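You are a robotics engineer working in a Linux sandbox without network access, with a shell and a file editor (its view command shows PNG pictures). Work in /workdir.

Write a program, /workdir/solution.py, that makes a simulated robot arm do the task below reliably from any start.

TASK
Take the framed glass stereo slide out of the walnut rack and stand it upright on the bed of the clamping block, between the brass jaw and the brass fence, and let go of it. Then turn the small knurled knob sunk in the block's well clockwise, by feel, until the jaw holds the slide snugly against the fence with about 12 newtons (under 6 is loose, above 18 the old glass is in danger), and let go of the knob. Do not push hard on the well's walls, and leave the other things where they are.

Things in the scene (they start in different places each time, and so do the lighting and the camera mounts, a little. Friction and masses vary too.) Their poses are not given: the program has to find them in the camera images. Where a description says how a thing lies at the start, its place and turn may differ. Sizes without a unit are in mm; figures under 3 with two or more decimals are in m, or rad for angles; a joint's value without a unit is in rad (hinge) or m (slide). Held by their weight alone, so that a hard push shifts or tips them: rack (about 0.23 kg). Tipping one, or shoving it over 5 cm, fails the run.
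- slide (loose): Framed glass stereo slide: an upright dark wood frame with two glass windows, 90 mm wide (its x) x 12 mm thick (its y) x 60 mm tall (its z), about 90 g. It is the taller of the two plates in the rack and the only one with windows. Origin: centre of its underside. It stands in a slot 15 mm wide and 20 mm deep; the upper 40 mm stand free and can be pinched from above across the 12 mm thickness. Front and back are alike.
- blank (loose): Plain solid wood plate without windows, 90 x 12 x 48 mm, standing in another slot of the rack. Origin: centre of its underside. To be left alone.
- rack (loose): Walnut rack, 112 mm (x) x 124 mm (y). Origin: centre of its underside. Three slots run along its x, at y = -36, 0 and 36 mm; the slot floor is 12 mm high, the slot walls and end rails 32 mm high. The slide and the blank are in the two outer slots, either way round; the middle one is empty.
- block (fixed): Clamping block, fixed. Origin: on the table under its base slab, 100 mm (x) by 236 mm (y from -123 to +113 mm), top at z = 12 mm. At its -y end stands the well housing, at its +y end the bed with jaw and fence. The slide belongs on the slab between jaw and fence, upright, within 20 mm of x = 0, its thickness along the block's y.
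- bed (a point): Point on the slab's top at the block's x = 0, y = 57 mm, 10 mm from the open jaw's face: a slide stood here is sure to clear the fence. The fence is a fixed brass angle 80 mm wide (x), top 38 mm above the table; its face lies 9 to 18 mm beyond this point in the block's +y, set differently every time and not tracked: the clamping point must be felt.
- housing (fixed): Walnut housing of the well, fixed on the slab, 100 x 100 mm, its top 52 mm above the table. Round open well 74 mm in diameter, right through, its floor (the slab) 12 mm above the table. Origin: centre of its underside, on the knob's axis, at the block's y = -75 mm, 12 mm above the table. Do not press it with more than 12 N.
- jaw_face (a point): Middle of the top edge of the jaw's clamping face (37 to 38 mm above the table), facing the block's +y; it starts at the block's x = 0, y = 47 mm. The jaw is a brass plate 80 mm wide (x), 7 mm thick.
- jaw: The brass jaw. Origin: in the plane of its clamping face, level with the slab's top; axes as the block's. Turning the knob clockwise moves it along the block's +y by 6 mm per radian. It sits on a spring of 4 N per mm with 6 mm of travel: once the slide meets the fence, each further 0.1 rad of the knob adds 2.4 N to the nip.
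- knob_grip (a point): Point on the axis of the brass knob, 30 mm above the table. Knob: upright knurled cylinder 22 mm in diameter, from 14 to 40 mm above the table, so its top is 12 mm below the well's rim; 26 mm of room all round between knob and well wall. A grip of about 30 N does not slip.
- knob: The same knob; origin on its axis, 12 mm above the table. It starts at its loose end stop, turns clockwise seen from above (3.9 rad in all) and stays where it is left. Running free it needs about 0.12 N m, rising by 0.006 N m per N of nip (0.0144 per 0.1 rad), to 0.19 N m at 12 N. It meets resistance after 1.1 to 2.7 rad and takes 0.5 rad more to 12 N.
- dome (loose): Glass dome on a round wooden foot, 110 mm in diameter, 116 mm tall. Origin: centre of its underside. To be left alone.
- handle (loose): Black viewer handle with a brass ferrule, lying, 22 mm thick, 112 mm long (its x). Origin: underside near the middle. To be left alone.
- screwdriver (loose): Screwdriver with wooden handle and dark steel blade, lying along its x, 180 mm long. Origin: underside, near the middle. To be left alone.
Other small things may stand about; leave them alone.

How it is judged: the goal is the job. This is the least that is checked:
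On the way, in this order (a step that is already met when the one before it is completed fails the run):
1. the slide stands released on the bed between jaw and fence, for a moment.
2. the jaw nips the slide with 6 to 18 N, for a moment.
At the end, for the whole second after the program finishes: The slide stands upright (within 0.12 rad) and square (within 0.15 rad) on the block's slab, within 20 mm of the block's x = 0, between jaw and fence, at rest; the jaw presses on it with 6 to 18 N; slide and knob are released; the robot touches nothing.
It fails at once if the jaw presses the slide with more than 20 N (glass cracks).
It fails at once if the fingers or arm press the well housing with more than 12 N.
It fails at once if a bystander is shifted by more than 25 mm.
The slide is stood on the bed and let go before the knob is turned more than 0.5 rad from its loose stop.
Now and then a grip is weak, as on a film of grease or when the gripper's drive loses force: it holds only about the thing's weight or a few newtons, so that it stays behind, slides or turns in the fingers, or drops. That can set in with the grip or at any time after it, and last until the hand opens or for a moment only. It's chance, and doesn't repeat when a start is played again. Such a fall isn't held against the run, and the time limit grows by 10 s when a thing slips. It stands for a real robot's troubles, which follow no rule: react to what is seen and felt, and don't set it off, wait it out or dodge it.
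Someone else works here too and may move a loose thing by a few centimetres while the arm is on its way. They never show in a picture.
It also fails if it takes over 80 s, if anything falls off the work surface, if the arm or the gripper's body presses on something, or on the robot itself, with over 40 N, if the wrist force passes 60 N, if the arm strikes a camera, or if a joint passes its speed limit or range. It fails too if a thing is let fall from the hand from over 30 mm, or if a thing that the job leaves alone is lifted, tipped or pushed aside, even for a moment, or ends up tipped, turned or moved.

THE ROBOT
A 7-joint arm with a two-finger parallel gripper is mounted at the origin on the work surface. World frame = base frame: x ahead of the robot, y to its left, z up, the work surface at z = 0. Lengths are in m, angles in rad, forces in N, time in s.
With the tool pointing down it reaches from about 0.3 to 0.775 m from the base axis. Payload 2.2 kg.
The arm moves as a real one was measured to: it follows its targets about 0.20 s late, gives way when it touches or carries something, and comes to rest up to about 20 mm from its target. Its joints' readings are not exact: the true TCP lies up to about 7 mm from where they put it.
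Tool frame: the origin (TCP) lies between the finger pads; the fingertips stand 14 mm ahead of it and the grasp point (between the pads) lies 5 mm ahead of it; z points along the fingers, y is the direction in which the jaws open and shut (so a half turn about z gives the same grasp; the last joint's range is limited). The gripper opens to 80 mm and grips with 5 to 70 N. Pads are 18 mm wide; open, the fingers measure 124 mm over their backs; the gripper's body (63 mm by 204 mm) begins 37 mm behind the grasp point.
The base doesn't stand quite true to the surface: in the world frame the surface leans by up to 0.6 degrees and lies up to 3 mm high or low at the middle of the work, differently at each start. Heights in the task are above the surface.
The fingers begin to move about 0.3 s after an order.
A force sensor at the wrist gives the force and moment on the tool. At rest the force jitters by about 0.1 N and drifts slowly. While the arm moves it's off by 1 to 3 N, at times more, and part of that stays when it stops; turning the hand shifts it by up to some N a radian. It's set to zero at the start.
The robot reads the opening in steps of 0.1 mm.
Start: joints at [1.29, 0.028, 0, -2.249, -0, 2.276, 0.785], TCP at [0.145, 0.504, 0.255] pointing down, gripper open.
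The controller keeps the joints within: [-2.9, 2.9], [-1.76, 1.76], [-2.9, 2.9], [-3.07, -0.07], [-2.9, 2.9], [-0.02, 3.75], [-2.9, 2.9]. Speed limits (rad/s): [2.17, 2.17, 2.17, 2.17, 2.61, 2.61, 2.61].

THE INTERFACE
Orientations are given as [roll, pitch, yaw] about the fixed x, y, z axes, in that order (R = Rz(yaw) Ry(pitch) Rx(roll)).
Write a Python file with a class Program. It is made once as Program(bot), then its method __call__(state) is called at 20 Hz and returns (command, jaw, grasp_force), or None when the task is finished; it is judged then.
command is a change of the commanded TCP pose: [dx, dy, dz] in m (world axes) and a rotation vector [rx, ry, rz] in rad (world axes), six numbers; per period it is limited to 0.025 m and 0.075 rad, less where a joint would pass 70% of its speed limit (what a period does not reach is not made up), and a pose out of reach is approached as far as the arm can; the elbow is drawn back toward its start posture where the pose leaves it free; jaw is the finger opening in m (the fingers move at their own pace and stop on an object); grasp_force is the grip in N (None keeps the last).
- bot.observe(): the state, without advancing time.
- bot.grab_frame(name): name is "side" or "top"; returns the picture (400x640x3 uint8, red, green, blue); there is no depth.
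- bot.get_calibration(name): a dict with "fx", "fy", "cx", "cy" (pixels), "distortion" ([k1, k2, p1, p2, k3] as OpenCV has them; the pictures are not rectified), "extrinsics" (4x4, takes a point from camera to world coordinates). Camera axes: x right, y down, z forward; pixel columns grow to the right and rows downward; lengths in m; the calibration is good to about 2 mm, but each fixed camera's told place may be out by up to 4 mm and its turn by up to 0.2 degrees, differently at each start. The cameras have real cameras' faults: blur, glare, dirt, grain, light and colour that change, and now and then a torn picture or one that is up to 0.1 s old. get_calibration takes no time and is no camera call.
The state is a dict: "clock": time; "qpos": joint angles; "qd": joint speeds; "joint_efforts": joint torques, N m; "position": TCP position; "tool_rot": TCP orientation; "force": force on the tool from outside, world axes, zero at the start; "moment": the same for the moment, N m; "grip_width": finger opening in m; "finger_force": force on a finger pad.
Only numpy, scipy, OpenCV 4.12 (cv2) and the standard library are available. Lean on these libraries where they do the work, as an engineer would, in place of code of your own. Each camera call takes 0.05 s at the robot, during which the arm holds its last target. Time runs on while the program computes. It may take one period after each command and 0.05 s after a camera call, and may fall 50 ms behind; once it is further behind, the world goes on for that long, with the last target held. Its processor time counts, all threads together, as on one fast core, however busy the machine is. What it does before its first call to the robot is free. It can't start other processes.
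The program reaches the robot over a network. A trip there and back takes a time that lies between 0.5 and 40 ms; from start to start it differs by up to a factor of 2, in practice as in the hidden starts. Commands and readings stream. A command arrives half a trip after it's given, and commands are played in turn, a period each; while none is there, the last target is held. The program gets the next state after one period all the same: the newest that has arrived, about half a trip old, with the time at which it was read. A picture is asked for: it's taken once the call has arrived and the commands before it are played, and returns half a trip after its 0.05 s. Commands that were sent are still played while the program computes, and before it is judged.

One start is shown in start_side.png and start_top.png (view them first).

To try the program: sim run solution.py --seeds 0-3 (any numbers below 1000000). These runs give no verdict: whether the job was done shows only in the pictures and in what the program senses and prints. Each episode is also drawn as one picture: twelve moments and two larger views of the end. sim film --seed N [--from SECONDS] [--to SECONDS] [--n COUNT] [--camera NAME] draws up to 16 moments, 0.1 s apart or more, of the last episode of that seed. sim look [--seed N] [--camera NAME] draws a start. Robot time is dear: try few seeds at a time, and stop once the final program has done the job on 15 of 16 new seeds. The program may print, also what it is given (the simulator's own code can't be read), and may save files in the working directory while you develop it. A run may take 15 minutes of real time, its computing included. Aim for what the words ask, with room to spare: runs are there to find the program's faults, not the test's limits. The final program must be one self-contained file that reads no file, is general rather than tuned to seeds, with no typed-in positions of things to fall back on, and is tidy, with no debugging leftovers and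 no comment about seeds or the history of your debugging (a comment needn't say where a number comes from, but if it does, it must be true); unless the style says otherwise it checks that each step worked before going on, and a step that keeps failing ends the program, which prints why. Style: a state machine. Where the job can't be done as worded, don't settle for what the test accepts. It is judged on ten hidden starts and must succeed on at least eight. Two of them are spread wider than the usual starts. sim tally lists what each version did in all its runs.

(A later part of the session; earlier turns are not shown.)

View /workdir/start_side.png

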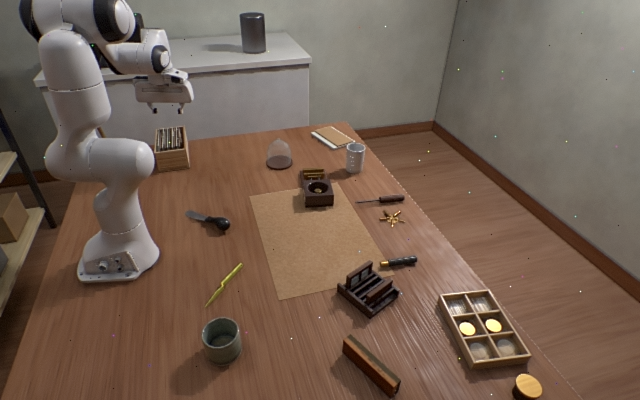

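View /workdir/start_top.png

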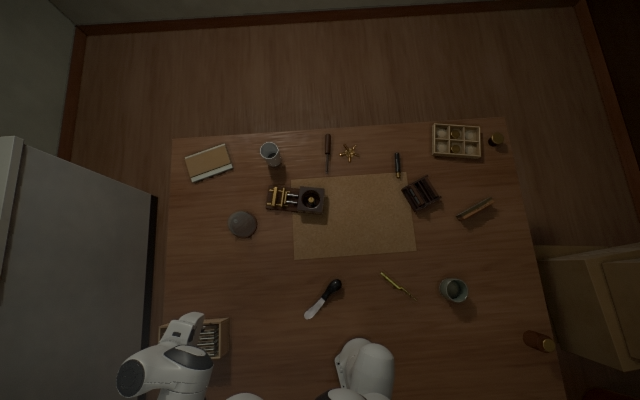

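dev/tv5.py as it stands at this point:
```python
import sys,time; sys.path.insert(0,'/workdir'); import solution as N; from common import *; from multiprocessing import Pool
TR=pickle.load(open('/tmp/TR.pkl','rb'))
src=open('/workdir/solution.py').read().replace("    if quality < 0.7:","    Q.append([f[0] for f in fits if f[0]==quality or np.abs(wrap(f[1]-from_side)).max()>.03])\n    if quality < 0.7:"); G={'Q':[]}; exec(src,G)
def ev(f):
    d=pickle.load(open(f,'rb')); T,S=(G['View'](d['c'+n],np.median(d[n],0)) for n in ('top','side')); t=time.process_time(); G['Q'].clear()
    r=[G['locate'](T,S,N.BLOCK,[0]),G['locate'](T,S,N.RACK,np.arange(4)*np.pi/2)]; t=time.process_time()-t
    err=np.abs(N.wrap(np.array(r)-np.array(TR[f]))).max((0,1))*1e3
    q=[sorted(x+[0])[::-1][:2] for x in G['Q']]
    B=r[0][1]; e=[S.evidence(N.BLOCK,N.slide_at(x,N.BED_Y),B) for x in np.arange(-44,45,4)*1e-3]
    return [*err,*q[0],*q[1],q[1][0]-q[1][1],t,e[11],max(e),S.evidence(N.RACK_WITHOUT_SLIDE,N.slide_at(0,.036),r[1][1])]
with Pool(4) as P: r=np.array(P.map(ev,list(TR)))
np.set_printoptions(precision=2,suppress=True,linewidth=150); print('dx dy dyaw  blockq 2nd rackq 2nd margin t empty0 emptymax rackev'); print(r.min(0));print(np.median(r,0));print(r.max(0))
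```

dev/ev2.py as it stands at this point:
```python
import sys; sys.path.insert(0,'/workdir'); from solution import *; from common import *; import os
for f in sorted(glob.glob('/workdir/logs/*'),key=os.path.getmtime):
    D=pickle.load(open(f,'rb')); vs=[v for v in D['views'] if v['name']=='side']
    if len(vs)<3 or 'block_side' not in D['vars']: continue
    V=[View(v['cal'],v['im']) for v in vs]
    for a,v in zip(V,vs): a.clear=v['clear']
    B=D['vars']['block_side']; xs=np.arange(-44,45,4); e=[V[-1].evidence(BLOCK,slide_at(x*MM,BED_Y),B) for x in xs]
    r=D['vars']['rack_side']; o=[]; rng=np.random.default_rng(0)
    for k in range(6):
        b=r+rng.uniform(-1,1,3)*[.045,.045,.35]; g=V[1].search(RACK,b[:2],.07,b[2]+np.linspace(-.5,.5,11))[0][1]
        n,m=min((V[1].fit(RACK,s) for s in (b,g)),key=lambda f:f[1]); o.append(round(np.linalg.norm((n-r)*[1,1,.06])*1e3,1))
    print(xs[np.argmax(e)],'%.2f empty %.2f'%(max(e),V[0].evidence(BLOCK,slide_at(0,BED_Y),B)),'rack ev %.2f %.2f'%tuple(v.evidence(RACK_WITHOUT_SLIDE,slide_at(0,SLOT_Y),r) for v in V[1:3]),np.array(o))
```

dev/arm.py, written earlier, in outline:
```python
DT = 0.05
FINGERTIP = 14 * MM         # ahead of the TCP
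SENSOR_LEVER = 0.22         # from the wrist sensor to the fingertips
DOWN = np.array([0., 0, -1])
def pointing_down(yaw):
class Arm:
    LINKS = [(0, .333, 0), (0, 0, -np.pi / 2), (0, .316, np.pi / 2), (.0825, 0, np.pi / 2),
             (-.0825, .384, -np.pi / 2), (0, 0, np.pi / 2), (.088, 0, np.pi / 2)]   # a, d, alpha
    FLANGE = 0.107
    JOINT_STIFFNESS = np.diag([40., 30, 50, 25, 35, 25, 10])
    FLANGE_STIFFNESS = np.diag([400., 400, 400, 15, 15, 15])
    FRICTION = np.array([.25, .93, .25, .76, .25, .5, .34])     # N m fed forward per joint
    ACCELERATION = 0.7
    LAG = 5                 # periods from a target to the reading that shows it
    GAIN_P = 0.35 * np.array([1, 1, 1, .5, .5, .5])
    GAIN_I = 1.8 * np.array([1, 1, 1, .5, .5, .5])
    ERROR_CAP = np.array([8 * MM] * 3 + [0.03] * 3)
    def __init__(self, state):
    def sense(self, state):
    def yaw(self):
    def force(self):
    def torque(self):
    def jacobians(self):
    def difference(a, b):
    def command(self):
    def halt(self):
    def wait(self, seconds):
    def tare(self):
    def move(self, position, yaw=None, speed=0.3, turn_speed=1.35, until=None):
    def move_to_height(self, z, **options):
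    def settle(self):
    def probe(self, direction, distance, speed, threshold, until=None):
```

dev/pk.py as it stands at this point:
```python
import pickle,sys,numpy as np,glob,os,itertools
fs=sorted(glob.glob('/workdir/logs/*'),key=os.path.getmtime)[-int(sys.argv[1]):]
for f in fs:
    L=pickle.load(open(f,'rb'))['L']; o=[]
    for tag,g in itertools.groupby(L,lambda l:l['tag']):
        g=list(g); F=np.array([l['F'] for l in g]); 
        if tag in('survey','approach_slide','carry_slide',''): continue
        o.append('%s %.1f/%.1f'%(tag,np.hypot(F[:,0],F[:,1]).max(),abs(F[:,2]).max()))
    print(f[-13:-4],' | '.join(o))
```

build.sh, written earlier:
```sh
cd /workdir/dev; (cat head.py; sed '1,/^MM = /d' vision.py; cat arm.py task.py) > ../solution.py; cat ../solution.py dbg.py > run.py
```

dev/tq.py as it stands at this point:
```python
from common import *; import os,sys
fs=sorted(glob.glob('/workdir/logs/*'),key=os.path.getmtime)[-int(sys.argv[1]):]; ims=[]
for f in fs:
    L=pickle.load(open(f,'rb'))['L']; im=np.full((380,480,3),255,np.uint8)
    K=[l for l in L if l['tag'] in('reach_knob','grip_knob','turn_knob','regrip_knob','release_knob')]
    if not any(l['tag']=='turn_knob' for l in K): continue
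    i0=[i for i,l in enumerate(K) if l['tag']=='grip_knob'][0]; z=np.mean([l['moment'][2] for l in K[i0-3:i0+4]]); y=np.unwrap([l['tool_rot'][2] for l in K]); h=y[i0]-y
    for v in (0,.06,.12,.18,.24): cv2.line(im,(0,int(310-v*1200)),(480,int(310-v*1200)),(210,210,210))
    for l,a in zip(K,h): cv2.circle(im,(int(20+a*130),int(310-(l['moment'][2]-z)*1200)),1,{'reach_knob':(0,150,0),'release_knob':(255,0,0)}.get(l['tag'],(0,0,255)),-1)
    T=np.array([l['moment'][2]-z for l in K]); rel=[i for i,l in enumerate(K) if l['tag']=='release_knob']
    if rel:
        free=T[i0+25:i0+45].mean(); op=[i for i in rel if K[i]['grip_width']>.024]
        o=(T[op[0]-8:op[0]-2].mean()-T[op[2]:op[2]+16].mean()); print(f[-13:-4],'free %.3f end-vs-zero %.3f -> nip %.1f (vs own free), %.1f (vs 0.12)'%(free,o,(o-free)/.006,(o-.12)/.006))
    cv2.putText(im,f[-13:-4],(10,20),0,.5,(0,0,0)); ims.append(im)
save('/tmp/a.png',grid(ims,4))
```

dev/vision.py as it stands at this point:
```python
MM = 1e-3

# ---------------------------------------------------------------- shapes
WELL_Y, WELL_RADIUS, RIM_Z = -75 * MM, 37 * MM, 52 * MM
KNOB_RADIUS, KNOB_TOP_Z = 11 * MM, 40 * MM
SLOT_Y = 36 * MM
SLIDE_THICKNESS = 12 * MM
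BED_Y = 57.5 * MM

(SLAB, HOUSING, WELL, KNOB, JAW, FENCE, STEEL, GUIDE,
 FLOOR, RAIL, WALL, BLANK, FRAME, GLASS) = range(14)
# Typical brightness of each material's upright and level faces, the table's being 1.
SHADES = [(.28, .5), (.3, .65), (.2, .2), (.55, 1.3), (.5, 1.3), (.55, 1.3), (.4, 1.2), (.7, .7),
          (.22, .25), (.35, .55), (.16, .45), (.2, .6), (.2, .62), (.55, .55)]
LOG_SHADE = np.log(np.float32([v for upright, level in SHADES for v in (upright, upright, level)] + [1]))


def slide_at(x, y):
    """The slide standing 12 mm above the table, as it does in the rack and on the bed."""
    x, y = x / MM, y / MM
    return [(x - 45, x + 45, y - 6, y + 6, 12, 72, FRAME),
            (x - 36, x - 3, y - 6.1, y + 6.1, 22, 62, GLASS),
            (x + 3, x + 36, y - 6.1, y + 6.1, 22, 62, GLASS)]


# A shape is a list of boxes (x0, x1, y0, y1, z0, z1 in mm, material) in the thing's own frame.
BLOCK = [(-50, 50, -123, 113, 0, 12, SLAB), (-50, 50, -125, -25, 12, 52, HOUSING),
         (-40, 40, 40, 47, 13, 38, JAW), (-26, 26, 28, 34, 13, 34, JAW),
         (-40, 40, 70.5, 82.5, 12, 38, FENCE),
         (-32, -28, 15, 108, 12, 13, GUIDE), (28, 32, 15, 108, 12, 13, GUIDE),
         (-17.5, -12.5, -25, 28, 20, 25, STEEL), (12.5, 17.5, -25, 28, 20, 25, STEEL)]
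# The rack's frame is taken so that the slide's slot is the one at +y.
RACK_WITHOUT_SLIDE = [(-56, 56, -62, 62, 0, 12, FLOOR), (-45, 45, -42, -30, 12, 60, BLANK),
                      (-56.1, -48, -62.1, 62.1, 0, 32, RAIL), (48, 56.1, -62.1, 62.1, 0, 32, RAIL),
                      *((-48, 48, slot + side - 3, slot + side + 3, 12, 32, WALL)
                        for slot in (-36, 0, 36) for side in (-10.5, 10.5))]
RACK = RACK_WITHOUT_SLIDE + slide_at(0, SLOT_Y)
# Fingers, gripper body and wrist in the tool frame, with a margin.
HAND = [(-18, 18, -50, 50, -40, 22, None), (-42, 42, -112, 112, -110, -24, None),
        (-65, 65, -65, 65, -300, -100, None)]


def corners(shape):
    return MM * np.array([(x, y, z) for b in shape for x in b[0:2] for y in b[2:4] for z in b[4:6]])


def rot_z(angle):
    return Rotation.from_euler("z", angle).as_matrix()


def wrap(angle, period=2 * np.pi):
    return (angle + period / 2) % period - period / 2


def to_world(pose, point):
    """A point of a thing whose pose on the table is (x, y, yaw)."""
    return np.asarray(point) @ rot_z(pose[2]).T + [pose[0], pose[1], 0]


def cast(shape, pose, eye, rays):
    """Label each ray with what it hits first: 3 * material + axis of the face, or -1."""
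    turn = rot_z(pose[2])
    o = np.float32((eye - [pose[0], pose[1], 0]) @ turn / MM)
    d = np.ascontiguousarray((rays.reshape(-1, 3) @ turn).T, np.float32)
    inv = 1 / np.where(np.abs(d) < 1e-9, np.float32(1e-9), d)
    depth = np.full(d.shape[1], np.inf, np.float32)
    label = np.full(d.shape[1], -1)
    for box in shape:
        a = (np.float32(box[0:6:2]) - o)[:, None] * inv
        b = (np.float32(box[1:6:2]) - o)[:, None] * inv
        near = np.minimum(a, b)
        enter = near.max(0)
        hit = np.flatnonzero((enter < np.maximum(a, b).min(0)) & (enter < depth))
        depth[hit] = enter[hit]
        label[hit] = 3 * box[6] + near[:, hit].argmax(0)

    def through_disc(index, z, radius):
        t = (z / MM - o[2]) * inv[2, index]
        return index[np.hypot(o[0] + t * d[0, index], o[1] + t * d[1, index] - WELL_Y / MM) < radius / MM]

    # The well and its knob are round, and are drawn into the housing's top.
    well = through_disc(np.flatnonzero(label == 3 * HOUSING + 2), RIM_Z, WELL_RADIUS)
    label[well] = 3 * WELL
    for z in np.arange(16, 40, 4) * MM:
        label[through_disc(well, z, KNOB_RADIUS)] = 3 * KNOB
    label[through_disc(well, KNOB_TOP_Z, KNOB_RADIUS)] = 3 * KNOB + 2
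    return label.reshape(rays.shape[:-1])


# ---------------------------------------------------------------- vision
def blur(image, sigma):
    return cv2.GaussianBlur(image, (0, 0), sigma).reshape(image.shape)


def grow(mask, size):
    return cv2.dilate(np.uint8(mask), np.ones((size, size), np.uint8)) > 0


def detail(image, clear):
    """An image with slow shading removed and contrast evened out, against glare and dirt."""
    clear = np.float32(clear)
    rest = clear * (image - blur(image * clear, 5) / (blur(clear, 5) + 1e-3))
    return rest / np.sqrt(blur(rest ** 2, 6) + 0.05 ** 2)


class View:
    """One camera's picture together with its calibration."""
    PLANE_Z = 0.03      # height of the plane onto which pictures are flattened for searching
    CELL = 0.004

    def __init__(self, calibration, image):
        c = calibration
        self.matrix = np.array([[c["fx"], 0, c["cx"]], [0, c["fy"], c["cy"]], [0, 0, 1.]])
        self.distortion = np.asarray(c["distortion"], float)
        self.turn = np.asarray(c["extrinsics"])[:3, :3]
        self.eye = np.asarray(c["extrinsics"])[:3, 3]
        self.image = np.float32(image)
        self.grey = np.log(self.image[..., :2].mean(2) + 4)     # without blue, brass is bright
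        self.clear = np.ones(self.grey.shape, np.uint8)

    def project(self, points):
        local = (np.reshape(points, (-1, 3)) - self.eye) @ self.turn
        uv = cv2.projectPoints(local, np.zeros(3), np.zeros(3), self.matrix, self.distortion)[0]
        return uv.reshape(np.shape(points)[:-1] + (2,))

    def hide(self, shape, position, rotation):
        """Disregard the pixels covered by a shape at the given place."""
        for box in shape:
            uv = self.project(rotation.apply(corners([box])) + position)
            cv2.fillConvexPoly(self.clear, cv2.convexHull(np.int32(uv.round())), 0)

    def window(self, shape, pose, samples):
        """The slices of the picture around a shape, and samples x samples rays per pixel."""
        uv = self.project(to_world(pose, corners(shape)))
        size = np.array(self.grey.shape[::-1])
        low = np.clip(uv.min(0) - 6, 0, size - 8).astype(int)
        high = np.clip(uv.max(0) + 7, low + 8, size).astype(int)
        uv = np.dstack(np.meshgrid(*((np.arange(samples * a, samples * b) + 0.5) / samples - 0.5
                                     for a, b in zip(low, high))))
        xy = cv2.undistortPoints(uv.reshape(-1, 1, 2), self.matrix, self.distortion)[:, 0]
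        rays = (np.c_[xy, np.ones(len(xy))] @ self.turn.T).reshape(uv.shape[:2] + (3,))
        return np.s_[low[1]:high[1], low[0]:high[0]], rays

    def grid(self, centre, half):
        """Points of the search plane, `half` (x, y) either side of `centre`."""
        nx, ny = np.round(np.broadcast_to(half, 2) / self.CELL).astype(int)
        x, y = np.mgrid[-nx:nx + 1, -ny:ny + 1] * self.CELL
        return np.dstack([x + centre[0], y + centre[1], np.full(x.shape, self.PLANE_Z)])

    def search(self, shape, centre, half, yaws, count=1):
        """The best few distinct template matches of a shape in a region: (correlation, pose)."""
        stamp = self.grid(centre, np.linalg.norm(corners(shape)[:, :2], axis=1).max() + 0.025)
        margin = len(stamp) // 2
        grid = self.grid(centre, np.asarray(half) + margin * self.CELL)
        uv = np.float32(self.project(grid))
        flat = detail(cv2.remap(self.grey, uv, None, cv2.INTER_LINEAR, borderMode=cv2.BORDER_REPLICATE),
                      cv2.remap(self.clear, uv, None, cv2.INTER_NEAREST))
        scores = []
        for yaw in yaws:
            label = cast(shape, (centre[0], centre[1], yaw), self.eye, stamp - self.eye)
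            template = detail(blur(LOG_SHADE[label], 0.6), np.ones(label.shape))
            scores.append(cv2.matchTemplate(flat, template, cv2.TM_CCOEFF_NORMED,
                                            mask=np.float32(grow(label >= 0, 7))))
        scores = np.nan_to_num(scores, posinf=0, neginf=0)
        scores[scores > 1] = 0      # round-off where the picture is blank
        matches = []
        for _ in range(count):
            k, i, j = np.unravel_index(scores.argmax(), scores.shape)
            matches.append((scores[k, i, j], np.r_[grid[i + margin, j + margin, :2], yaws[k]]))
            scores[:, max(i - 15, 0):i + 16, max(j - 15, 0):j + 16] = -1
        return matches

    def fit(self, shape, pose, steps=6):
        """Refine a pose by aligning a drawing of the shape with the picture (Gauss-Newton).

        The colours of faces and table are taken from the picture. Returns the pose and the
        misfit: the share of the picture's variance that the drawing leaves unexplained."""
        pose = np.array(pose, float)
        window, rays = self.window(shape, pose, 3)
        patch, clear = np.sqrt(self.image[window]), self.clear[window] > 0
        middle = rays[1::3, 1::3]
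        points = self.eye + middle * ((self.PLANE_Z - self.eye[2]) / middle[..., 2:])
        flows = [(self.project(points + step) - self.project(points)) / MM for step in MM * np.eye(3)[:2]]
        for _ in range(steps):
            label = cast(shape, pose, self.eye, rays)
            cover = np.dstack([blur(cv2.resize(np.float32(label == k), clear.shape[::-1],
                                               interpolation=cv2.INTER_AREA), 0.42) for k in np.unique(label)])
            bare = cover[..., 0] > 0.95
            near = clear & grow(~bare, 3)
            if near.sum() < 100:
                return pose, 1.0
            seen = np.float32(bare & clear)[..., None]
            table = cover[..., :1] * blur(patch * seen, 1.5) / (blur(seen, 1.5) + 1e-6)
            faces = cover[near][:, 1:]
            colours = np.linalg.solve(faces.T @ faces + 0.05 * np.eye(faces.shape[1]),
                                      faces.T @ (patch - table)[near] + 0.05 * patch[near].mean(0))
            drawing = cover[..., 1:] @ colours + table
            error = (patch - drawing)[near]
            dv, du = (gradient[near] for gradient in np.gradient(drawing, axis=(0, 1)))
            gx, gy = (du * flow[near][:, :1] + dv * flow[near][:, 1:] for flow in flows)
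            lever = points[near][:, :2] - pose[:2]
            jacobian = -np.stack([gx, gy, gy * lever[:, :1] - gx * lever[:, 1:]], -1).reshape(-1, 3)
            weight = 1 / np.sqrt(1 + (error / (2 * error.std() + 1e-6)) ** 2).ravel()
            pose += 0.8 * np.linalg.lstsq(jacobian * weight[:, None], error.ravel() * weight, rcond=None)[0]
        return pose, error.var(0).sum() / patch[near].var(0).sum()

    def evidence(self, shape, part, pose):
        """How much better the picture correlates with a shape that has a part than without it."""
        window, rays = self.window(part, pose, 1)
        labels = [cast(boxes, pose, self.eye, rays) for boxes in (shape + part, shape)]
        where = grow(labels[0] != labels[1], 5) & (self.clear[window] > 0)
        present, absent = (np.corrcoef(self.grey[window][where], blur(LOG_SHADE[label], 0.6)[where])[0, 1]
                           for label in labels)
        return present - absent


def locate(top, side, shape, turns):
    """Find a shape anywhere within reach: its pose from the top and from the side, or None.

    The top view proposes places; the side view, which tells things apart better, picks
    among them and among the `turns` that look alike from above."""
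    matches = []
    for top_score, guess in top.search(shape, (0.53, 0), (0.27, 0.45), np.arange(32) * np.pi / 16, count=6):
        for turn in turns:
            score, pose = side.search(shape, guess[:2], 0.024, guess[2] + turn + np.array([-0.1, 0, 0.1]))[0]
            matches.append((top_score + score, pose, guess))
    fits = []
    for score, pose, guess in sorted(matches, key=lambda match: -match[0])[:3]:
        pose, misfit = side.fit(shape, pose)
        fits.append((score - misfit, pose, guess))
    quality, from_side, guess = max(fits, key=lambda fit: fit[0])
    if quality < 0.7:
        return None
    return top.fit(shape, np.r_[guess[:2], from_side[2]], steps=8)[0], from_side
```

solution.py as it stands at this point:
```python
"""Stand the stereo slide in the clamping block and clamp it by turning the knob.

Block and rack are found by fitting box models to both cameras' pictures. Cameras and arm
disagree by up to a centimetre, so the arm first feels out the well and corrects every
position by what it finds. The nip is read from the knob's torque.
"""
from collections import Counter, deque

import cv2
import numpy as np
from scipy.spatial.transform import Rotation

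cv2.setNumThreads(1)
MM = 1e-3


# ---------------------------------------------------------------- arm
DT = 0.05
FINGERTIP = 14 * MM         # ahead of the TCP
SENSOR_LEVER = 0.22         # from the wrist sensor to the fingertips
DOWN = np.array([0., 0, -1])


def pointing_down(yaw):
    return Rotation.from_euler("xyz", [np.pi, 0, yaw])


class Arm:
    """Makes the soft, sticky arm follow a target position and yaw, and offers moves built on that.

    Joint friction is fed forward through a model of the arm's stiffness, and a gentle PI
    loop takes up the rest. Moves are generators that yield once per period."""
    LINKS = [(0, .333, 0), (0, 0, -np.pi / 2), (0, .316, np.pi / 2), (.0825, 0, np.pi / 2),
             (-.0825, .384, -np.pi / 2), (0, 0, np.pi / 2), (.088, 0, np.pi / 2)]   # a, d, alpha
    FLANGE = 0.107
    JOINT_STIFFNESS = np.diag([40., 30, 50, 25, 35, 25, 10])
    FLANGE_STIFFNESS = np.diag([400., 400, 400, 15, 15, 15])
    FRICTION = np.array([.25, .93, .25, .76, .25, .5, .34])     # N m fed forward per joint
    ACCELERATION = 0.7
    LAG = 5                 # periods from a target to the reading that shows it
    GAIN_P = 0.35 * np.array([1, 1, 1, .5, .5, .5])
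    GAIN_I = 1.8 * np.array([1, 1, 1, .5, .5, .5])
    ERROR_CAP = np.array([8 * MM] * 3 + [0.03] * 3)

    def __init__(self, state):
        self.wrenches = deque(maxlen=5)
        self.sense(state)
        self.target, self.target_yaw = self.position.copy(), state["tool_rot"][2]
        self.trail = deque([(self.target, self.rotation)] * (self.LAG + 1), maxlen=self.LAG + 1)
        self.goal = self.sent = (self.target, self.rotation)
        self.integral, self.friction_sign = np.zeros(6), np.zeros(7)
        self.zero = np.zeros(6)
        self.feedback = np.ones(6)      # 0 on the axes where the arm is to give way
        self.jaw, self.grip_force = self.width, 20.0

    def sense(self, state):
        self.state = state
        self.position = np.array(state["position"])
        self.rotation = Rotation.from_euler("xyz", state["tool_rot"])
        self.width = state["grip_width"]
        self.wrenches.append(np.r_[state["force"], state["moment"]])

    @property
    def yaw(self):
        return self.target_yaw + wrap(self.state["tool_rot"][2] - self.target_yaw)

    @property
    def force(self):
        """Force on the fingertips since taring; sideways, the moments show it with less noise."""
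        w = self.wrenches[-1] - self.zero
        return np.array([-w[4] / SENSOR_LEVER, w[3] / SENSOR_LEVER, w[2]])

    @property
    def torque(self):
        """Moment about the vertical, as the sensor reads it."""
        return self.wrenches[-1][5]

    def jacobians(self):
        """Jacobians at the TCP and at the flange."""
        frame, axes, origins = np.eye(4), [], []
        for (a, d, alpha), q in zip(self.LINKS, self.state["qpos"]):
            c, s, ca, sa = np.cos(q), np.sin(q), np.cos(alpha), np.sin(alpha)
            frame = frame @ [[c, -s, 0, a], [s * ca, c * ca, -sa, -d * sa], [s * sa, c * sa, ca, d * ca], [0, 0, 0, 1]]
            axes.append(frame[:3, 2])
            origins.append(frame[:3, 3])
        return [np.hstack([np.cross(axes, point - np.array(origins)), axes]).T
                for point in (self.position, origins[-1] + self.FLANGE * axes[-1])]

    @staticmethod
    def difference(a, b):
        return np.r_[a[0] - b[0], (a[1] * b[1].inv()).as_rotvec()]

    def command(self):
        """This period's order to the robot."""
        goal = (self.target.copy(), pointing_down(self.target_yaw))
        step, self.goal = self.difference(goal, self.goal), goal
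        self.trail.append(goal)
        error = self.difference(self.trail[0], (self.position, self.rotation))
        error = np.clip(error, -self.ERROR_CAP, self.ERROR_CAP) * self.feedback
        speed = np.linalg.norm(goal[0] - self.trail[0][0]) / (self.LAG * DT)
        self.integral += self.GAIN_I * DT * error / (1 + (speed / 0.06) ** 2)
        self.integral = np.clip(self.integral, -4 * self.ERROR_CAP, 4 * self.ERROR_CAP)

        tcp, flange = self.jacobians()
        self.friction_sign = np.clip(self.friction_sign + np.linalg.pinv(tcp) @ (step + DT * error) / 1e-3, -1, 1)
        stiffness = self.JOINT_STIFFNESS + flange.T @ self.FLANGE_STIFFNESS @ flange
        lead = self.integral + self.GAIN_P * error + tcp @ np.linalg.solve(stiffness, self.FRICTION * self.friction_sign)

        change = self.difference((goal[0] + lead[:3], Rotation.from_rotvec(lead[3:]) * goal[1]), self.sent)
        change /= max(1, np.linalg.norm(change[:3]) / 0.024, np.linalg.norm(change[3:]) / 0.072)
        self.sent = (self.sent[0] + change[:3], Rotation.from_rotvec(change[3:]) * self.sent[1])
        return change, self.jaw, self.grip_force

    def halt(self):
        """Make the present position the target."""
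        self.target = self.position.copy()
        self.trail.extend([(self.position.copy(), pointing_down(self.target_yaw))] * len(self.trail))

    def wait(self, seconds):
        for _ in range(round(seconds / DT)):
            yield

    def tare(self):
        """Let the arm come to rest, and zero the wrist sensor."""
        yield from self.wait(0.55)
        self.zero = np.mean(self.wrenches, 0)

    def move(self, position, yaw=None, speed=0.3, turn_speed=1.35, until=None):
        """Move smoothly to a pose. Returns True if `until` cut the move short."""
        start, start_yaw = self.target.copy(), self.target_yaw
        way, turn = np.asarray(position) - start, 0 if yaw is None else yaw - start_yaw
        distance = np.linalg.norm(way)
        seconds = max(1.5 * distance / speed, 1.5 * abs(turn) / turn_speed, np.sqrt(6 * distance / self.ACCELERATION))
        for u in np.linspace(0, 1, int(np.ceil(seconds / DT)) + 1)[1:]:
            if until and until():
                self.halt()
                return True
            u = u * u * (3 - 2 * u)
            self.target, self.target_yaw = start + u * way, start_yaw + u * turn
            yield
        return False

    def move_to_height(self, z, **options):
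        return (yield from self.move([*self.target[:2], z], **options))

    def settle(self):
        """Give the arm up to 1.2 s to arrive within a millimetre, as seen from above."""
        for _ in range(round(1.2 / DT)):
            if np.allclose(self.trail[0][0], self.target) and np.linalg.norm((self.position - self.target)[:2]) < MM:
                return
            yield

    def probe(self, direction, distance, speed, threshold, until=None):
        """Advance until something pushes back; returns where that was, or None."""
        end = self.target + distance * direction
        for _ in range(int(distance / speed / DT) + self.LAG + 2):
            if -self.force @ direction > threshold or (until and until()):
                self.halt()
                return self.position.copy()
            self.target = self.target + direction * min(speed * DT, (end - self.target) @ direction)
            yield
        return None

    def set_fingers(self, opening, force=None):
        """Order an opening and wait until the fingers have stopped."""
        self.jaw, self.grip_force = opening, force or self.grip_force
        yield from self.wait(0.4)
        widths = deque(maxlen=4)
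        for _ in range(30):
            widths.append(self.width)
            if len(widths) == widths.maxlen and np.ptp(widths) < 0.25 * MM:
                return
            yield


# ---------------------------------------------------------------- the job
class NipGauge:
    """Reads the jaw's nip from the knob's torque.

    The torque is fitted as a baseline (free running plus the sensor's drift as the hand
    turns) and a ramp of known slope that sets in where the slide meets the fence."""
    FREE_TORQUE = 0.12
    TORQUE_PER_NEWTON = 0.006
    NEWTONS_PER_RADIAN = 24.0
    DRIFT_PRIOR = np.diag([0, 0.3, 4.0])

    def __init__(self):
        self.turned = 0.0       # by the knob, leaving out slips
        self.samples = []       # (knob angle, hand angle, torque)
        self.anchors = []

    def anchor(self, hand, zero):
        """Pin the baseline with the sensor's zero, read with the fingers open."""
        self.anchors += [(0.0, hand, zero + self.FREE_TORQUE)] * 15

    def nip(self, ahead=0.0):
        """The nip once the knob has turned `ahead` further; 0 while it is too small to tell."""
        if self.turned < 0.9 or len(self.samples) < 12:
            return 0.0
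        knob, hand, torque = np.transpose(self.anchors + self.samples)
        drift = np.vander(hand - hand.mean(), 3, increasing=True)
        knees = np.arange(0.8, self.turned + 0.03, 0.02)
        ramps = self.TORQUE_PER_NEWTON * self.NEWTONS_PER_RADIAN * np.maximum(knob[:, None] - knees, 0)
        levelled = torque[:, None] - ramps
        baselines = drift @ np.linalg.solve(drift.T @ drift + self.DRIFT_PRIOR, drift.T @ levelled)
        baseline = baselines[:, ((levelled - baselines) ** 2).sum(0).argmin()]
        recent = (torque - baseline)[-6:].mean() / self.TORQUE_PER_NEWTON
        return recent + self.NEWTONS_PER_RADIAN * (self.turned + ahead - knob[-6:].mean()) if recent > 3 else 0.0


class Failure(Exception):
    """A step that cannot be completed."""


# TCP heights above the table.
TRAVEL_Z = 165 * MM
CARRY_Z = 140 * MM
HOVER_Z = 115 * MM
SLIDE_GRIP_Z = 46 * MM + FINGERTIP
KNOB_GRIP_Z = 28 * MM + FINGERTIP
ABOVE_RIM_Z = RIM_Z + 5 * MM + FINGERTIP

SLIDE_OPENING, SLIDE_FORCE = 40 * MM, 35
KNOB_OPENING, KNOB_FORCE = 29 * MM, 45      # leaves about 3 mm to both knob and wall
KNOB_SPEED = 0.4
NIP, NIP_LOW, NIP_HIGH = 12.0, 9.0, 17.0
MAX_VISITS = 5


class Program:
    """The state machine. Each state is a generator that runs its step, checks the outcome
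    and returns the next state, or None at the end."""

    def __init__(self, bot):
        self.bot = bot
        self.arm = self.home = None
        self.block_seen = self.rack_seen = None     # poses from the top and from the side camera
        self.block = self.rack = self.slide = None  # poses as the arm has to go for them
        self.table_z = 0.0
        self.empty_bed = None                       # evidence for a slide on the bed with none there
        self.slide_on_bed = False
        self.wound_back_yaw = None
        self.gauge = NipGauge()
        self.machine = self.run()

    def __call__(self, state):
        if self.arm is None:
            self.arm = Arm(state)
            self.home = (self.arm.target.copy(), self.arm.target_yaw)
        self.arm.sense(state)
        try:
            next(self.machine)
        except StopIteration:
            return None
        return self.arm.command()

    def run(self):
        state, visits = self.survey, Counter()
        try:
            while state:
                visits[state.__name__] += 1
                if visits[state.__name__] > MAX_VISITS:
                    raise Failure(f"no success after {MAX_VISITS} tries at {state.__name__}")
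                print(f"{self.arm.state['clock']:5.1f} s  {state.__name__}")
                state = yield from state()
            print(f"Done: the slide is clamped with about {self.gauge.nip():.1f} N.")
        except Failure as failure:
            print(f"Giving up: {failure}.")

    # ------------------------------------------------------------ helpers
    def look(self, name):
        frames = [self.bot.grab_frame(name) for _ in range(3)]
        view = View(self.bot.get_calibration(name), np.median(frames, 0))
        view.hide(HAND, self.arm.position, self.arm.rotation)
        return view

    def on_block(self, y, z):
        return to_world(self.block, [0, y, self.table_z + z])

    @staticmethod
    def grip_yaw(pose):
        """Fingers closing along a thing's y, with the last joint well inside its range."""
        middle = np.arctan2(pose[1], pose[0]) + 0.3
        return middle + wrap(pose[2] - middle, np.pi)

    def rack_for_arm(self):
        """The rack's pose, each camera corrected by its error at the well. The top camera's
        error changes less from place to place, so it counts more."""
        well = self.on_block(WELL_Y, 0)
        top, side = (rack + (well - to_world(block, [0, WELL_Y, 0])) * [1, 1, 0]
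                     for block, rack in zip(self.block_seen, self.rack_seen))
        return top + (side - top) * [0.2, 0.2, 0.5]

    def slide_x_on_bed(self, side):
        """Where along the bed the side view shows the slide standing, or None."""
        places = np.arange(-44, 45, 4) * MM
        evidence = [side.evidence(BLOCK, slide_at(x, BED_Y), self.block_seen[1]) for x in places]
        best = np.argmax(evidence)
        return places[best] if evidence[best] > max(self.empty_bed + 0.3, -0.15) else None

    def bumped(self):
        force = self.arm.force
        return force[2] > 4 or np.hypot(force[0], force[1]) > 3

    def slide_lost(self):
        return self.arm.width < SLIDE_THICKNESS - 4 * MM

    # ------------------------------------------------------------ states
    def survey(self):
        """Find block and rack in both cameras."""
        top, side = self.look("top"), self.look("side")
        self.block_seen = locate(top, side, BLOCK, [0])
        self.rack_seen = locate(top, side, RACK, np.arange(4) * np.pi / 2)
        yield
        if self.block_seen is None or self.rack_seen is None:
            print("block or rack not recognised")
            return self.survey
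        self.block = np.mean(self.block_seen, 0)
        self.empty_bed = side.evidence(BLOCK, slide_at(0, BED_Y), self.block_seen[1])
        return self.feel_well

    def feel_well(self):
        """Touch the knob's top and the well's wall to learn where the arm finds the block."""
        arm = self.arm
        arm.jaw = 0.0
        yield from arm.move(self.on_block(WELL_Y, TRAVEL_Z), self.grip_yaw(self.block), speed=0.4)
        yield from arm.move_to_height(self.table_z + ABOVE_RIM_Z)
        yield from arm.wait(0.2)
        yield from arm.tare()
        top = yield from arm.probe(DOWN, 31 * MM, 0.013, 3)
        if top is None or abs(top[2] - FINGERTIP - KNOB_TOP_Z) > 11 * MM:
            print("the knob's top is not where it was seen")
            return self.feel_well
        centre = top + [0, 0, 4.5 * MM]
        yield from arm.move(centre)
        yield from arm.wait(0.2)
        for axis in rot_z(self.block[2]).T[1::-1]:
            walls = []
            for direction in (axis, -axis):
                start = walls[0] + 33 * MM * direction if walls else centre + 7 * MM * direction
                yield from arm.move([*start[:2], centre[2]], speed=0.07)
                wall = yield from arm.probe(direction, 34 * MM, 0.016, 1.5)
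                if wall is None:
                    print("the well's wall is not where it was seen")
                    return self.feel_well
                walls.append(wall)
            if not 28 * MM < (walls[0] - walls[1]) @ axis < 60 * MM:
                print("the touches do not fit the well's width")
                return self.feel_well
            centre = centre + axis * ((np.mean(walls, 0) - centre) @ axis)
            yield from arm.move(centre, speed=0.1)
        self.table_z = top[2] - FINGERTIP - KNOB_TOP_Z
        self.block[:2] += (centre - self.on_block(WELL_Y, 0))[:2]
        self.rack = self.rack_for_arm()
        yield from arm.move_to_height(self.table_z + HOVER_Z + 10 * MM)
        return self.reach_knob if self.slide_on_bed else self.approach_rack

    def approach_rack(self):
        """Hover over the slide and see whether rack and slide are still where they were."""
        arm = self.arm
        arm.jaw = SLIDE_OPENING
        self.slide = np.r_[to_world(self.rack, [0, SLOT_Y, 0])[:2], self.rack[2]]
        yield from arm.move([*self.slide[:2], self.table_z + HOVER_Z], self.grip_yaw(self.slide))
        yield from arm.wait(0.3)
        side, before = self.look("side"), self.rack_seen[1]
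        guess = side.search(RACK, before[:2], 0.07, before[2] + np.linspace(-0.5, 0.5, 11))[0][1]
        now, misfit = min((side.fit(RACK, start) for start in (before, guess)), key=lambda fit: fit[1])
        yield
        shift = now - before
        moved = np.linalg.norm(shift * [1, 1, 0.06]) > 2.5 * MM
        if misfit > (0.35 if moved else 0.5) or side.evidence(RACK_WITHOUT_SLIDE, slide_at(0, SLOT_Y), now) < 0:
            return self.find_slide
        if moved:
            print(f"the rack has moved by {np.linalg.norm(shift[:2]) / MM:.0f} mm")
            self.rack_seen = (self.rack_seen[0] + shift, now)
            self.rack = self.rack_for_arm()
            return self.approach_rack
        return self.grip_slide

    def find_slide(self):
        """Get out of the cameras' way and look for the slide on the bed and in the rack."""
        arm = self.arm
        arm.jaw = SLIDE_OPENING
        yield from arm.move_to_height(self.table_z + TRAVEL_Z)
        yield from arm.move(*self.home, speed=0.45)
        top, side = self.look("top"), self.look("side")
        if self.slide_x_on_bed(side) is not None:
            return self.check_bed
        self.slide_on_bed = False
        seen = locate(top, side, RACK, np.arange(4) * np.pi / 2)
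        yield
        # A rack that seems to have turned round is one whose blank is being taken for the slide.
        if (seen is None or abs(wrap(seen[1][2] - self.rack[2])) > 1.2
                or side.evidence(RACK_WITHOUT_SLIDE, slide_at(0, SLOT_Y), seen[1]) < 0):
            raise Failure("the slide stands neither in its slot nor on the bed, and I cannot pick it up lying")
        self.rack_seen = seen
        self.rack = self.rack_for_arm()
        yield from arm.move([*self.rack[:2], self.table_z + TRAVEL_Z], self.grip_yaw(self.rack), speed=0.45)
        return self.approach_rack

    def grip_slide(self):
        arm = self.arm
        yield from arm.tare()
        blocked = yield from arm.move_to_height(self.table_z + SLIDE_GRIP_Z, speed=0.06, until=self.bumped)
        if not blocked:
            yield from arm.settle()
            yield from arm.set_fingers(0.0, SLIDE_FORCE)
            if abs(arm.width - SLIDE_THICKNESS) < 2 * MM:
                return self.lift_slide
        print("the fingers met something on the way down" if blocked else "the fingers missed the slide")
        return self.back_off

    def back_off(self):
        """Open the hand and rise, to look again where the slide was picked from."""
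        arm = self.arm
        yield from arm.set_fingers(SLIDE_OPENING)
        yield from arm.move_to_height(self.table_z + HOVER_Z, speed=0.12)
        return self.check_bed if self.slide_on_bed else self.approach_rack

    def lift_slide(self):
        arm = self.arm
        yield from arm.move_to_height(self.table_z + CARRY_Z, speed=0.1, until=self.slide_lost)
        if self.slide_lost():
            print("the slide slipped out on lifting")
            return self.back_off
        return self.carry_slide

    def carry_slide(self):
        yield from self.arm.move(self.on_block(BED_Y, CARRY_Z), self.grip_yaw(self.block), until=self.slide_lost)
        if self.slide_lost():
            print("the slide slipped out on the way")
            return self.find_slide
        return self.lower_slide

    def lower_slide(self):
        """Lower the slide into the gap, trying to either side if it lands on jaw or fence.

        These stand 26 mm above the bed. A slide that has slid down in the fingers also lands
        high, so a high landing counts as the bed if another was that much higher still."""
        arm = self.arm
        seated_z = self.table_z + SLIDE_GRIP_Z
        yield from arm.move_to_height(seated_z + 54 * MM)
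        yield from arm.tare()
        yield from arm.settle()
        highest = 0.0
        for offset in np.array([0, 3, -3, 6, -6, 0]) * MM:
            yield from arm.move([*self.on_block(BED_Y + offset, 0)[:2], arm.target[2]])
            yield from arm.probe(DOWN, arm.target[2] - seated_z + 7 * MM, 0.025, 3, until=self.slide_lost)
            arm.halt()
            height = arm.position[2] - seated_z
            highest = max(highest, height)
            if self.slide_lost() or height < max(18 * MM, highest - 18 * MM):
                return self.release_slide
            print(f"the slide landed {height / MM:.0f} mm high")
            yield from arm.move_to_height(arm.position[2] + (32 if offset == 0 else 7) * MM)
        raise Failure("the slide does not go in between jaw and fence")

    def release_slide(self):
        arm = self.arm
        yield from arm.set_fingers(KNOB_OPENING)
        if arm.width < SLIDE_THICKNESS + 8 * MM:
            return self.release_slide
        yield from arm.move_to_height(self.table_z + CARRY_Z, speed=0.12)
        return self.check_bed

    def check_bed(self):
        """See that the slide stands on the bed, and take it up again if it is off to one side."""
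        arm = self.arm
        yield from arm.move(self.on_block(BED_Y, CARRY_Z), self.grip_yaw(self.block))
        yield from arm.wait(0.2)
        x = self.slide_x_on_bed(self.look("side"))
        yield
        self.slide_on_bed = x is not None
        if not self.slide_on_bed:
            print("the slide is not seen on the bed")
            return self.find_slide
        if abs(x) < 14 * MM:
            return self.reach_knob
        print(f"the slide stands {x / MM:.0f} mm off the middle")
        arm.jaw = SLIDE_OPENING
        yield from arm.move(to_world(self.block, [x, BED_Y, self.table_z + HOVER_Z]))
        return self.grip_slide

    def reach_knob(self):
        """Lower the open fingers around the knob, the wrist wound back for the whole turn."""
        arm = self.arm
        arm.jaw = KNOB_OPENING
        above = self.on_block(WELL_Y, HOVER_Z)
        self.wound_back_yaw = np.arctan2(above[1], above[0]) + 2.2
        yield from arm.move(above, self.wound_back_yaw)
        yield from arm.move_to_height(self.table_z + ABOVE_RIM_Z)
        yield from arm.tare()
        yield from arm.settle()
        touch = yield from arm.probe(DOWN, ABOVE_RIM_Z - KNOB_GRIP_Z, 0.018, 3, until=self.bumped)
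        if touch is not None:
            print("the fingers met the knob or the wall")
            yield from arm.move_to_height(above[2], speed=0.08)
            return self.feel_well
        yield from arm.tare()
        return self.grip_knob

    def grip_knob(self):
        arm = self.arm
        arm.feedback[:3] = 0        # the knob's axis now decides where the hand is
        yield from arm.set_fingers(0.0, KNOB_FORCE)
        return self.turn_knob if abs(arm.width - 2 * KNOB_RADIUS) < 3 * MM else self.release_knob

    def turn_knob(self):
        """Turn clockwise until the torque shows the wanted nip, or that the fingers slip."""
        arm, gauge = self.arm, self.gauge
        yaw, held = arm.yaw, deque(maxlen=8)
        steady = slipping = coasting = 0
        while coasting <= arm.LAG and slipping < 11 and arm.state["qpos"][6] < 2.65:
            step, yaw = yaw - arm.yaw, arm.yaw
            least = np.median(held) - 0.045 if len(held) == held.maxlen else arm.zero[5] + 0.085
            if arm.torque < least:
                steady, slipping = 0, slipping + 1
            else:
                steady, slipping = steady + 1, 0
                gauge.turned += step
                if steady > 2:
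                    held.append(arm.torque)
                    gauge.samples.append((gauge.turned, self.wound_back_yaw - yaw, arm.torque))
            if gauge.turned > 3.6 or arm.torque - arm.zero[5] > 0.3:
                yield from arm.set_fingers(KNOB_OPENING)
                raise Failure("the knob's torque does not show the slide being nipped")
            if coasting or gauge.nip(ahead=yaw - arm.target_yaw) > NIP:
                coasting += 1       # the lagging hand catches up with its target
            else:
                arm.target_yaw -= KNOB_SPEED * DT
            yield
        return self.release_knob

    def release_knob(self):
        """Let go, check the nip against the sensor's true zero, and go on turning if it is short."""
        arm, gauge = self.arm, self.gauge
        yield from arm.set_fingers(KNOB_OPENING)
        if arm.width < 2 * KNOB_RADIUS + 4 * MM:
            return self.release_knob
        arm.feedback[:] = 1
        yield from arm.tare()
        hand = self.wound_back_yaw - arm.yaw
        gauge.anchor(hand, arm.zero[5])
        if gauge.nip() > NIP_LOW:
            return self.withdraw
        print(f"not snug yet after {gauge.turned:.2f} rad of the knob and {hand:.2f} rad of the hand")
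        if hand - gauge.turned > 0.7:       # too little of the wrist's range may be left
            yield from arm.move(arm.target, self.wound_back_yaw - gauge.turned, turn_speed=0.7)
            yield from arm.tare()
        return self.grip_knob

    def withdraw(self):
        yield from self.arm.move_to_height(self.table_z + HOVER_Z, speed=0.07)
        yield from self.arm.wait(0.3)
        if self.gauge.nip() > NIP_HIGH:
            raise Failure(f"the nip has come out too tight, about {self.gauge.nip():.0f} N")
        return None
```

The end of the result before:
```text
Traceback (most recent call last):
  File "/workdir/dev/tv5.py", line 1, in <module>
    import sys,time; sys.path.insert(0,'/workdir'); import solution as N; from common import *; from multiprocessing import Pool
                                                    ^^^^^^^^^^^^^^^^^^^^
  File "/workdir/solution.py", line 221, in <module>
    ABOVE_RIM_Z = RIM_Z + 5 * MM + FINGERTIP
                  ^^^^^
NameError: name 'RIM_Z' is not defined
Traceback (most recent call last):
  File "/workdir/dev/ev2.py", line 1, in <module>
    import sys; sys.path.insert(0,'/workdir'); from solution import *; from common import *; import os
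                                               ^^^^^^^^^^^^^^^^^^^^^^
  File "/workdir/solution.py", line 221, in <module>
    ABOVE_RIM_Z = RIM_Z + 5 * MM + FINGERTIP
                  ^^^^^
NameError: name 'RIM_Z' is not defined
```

```bash
cd /workdir/dev; sed -i "s#sed '1,/^MM = /d' vision.py#tail -n +2 vision.py#" build.sh; sh build.sh; OMP_NUM_THREADS=1 python3 tv5.py; OMP_NUM_THREADS=1 python3 ev2.py
```

```text
dx dy dyaw  blockq 2nd rackq 2nd margin t empty0 emptymax rackev
[ 0.    0.    0.    1.12  0.08  1.    0.33  0.25  1.18 -0.77 -0.75  0.21]
[ 0.14  0.11  0.56  1.23  0.62  1.3   0.68  0.63  1.36 -0.63 -0.56  0.45]
[ 1.67  2.32  6.12  1.45  0.85  1.48  1.05  0.81  1.72 -0.41 -0.29  0.78]
0 0.46 empty -0.68 rack ev 0.16 -0.90 [ 0.9  1.2  1.2 52.   0.5  1.6]
0 0.38 empty -0.63 rack ev 0.30 -0.63 [0.7 0.7 0.6 0.8 0.7 0.6]
-4 0.32 empty -0.55 rack ev 0.39 -0.36 [0.6 0.6 0.7 0.7 0.7 0.5]
0 0.14 empty -0.59 rack ev 0.48 -0.70 [0.3 0.3 0.3 0.3 0.3 0.3]
0 0.36 empty -0.59 rack ev 0.45 -0.57 [0.5 0.5 0.4 0.4 0.6 0.4]
0 0.49 empty -0.70 rack ev 0.67 -0.69 [0.9 0.9 0.8 0.7 1.  0.7]
-4 0.43 empty -0.63 rack ev 0.60 -0.76 [0.9 1.1 0.8 1.  1.1 0.4]
0 0.45 empty -0.63 rack ev 0.42 -0.67 [0.4 0.4 0.4 0.3 0.4 0.2]
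-4 0.57 empty -0.75 rack ev 0.61 -0.85 [0.5 0.4 0.8 0.9 0.6 1.1]
-4 0.27 empty -0.51 rack ev 0.44 -0.59 [0.7 0.6 0.6 0.6 0.7 0.5]
-4 0.11 empty -0.42 rack ev 0.39 -0.17 [0.5 0.4 0.4 0.4 0.5 0.3]
-4 0.26 empty -0.72 rack ev 0.72 -0.77 [0.7 0.6 0.9 0.7 0.7 0.8]
-4 0.45 empty -0.71 rack ev 0.49 -0.47 [1.4 1.3 1.7 1.5 0.9 1.8]
```

```bash
cd /workdir/dev; python3 - <<'E'
s=open('task.py').read()
s=s.replace("self.block = self.rack = self.slide = None  #","self.block = self.rack = None               #")
s=s.replace("""        self.slide = np.r_[to_world(self.rack, [0, SLOT_Y, 0])[:2], self.rack[2]]
        yield from arm.move([*self.slide[:2], self.table_z + HOVER_Z], self.grip_yaw(self.slide))
""","""        yield from arm.move(to_world(self.rack, [0, SLOT_Y, self.table_z + HOVER_Z]), self.grip_yaw(self.rack))
""")
s=s.replace("if misfit > (0.35 if moved else 0.5) or side.evidence(RACK_WITHOUT_SLIDE, slide_at(0, SLOT_Y), now) < 0:","if misfit > (0.35 if moved else 0.5) or (self.slide_disturbed and not self.slide_in_slot(side, now)):")
s=s.replace("""        if (seen is None or abs(wrap(seen[1][2] - self.rack[2])) > 1.2
                or side.evidence(RACK_WITHOUT_SLIDE, slide_at(0, SLOT_Y), seen[1]) < 0):""","""        if seen is None or abs(wrap(seen[1][2] - self.rack[2])) > 1.2 or not self.slide_in_slot(side, seen[1]):""")
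s=s.replace("        self.rack_seen = seen\n","        self.rack_seen, self.slide_disturbed = seen, False\n")
s=s.replace("        self.slide_on_bed = False\n        self.wound","        self.slide_on_bed = self.slide_disturbed = False\n        self.wound")
s=s.replace("""        yield from arm.set_fingers(SLIDE_OPENING)
""","""        self.slide_disturbed = True
        yield from arm.set_fingers(SLIDE_OPENING)
""")
s=s.replace("    def bumped(","""    @staticmethod
    def slide_in_slot(side, rack):
        return side.evidence(RACK_WITHOUT_SLIDE, slide_at(0, SLOT_Y), rack) > 0

    def bumped(""")
open('task.py','w').write(s)
E
sed -i 's/quality < 0.7/quality < 0.8/' vision.py; sh build.sh
cat > fa.py <<'E'
_Q=Program
class Program(_Q):
    n=0; k=0
    def survey(s):
        r=yield from super().survey()
        s.rack_seen=tuple(p+[.025,-.02,.15] for p in s.rack_seen); return r
    def __call__(s,st):
        r=super().__call__(st)
        if r is None: return r
        c,j,f=r; t=s.tag()
        if t=='lift_slide':
            s.n+=1
            if s.n<13: j=.016
        if t=='turn_knob' and s.gauge.turned>.9 and s.k==0: s.k=1
        if s.k==1:
            f=5
            if t=='release_knob': s.k=2
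        return c,j,f
E
cat > fb.py <<'E'
_Q=Program
class Program(_Q):
    n=0; k=0; m=0
    def grip_slide(s):
        s.n+=1
        if s.n==1: yield from s.arm.move(s.arm.target+rot_z(s.rack[2])@[.024,0,0])
        return (yield from super().grip_slide())
    def __call__(s,st):
        r=super().__call__(st)
        if r is None: return r
        c,j,f=r; t=s.tag()
        if t=='turn_knob' and s.gauge.nip()>4 and s.k==0: s.k=1
        if s.k==1:
            j=.025
            if t=='release_knob': s.k=2; j=r[1]
        return c,j,f
E
cat > fc.py <<'E'
_Q=Program
class Program(_Q):
    k=0
    def lower_slide(s):
        b=s.block.copy(); s.block[:2]+=(rot_z(b[2])@[0,-.0065,0])[:2]
        r=yield from super().lower_slide(); s.block=b; return r
    def __call__(s,st):
        r=super().__call__(st)
        if r is None: return r
        c,j,f=r; t=s.tag()
        if t=='turn_knob' and s.gauge.turned>.3:
            s.k+=1
            if s.k%24<8 and s.k<130: j=.025
            if 130<s.k<150: j=.025
        return c,j,f
E
for x in a b c; do cat run.py f$x.py > r$x.py; done; cd ..; sim run dev/ra.py --seeds 123; sim run dev/rb.py --seeds 121; sim run dev/rc.py --seeds 112; cd dev; python3 tq.py 3; python3 pk.py 3
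```

View /tmp/a.png

```text
seed 123: ran (59.1 s, 1.69 s of it while the program computed)
  peaks (forces smoothed over 0.04 s; joint_speed as a share of its limit): {'wrist_N': 9.78, 'joint_speed': 0.58}
  printed:
      0.0 s  survey
      1.6 s  feel_well
     15.9 s  approach_rack
    the rack has moved by 32 mm
     18.2 s  approach_rack
     19.5 s  grip_slide
     22.5 s  lift_slide
    the slide slipped out on lifting
     23.6 s  back_off
     25.0 s  approach_rack
     25.9 s  grip_slide
     29.0 s  lift_slide
     30.2 s  carry_slide
     32.0 s  lower_slide
     36.0 s  release_slide
     37.8 s  check_bed
     38.4 s  reach_knob
     45.0 s  grip_knob
     45.6 s  turn_knob
     50.9 s  release_knob
    not snug yet after 1.97 rad of the knob and 2.00 rad of the hand
     52.2 s  grip_knob
     52.8 s  turn_knob
    Giving up: the knob's torque does not show the slide being nipped.
    /workdir/logs/220155562.pkl
seed 123 drawn, picture: /workdir/pics/film_60_123.png
1 run
seed 121: ran (60.43 s, 0.96 s of it while the program computed)
  peaks (forces smoothed over 0.04 s; joint_speed as a share of its limit): {'wrist_N': 9.47, 'joint_speed': 0.56}
  printed:
      0.0 s  survey
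      1.3 s  feel_well
     15.5 s  approach_rack
     17.7 s  grip_slide
     21.2 s  lift_slide
     22.5 s  carry_slide
     24.4 s  lower_slide
     28.4 s  release_slide
     30.2 s  check_bed
    the slide stands -24 mm off the middle
     31.3 s  grip_slide
     34.3 s  lift_slide
     35.5 s  carry_slide
     36.0 s  lower_slide
     39.2 s  release_slide
     41.0 s  check_bed
     41.5 s  reach_knob
     48.2 s  grip_knob
     48.8 s  turn_knob
     53.4 s  release_knob
    not snug yet after 1.52 rad of the knob and 1.84 rad of the hand
     54.6 s  grip_knob
     55.2 s  turn_knob
     56.0 s  release_knob
     57.2 s  withdraw
    Done: the slide is clamped with about 11.2 N.
    /workdir/logs/220213058.pkl
seed 121 drawn, picture: /workdir/pics/film_61_121.png
1 run
seed 112: ran (61.79 s, 0.82 s of it while the program computed)
  peaks (forces smoothed over 0.04 s; joint_speed as a share of its limit): {'wrist_N': 7.81, 'joint_speed': 0.53}
  printed:
      0.0 s  survey
      1.2 s  feel_well
     16.1 s  approach_rack
     18.5 s  grip_slide
     21.5 s  lift_slide
     22.8 s  carry_slide
     24.7 s  lower_slide
    the slide landed 35 mm high
     30.9 s  release_slide
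     32.6 s  check_bed
     33.4 s  reach_knob
     40.6 s  grip_knob
     41.2 s  turn_knob
     49.6 s  release_knob
    not snug yet after 1.97 rad of the knob and 3.38 rad of the hand
     54.4 s  grip_knob
     55.1 s  turn_knob
     57.3 s  release_knob
     58.6 s  withdraw
    Done: the slide is clamped with about 10.8 N.
    /workdir/logs/220278360.pkl
seed 112 drawn, picture: /workdir/pics/film_62_112.png
1 run
220155562 free 0.129 end-vs-zero 0.102 -> nip -4.6 (vs own free), -3.0 (vs 0.12)
220213058 free 0.119 end-vs-zero 0.007 -> nip -18.6 (vs own free), -18.8 (vs 0.12)
220278360 free 0.094 end-vs-zero -0.001 -> nip -15.8 (vs own free), -20.2 (vs 0.12)
220155562 feel_well 5.0/9.3 | approach_rack 0.5/1.5 | grip_slide 0.2/0.9 | lift_slide 0.2/1.3 | back_off 0.4/1.8 | approach_rack 0.1/0.4 | grip_slide 0.4/0.9 | lift_slide 0.1/2.5 | lower_slide 0.6/2.1 | release_slide 1.9/9.1 | check_bed 0.1/2.2 | reach_knob 0.6/2.5 | grip_knob 1.4/0.4 | turn_knob 5.1/5.1 | release_knob 1.6/2.2 | grip_knob 5.6/0.9 | turn_knob 1.8/1.3
220213058 feel_well 4.9/9.6 | approach_rack 0.5/1.5 | grip_slide 0.5/1.5 | lift_slide 0.1/2.1 | lower_slide 0.6/1.9 | release_slide 1.2/5.7 | check_bed 0.2/2.2 | grip_slide 0.4/2.5 | lift_slide 0.1/2.2 | lower_slide 0.2/1.7 | release_slide 3.6/7.8 | check_bed 0.1/2.1 | reach_knob 0.5/2.9 | grip_knob 4.0/5.5 | turn_knob 2.8/5.5 | release_knob 0.3/0.7 | grip_knob 5.4/3.4 | turn_knob 1.8/3.9 | release_knob 2.3/3.4 | withdraw 0.1/1.6
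220278360 feel_well 3.9/6.4 | approach_rack 0.6/1.6 | grip_slide 1.7/0.8 | lift_slide 0.3/1.9 | lower_slide 1.0/6.4 | release_slide 0.9/4.8 | check_bed 0.3/3.1 | reach_knob 0.5/4.2 | grip_knob 4.3/2.4 | turn_knob 7.7/6.6 | release_knob 0.3/1.8 | grip_knob 4.9/5.4 | turn_knob 4.2/5.1 | release_knob 4.5/4.9 | withdraw 0.1/0.9
```

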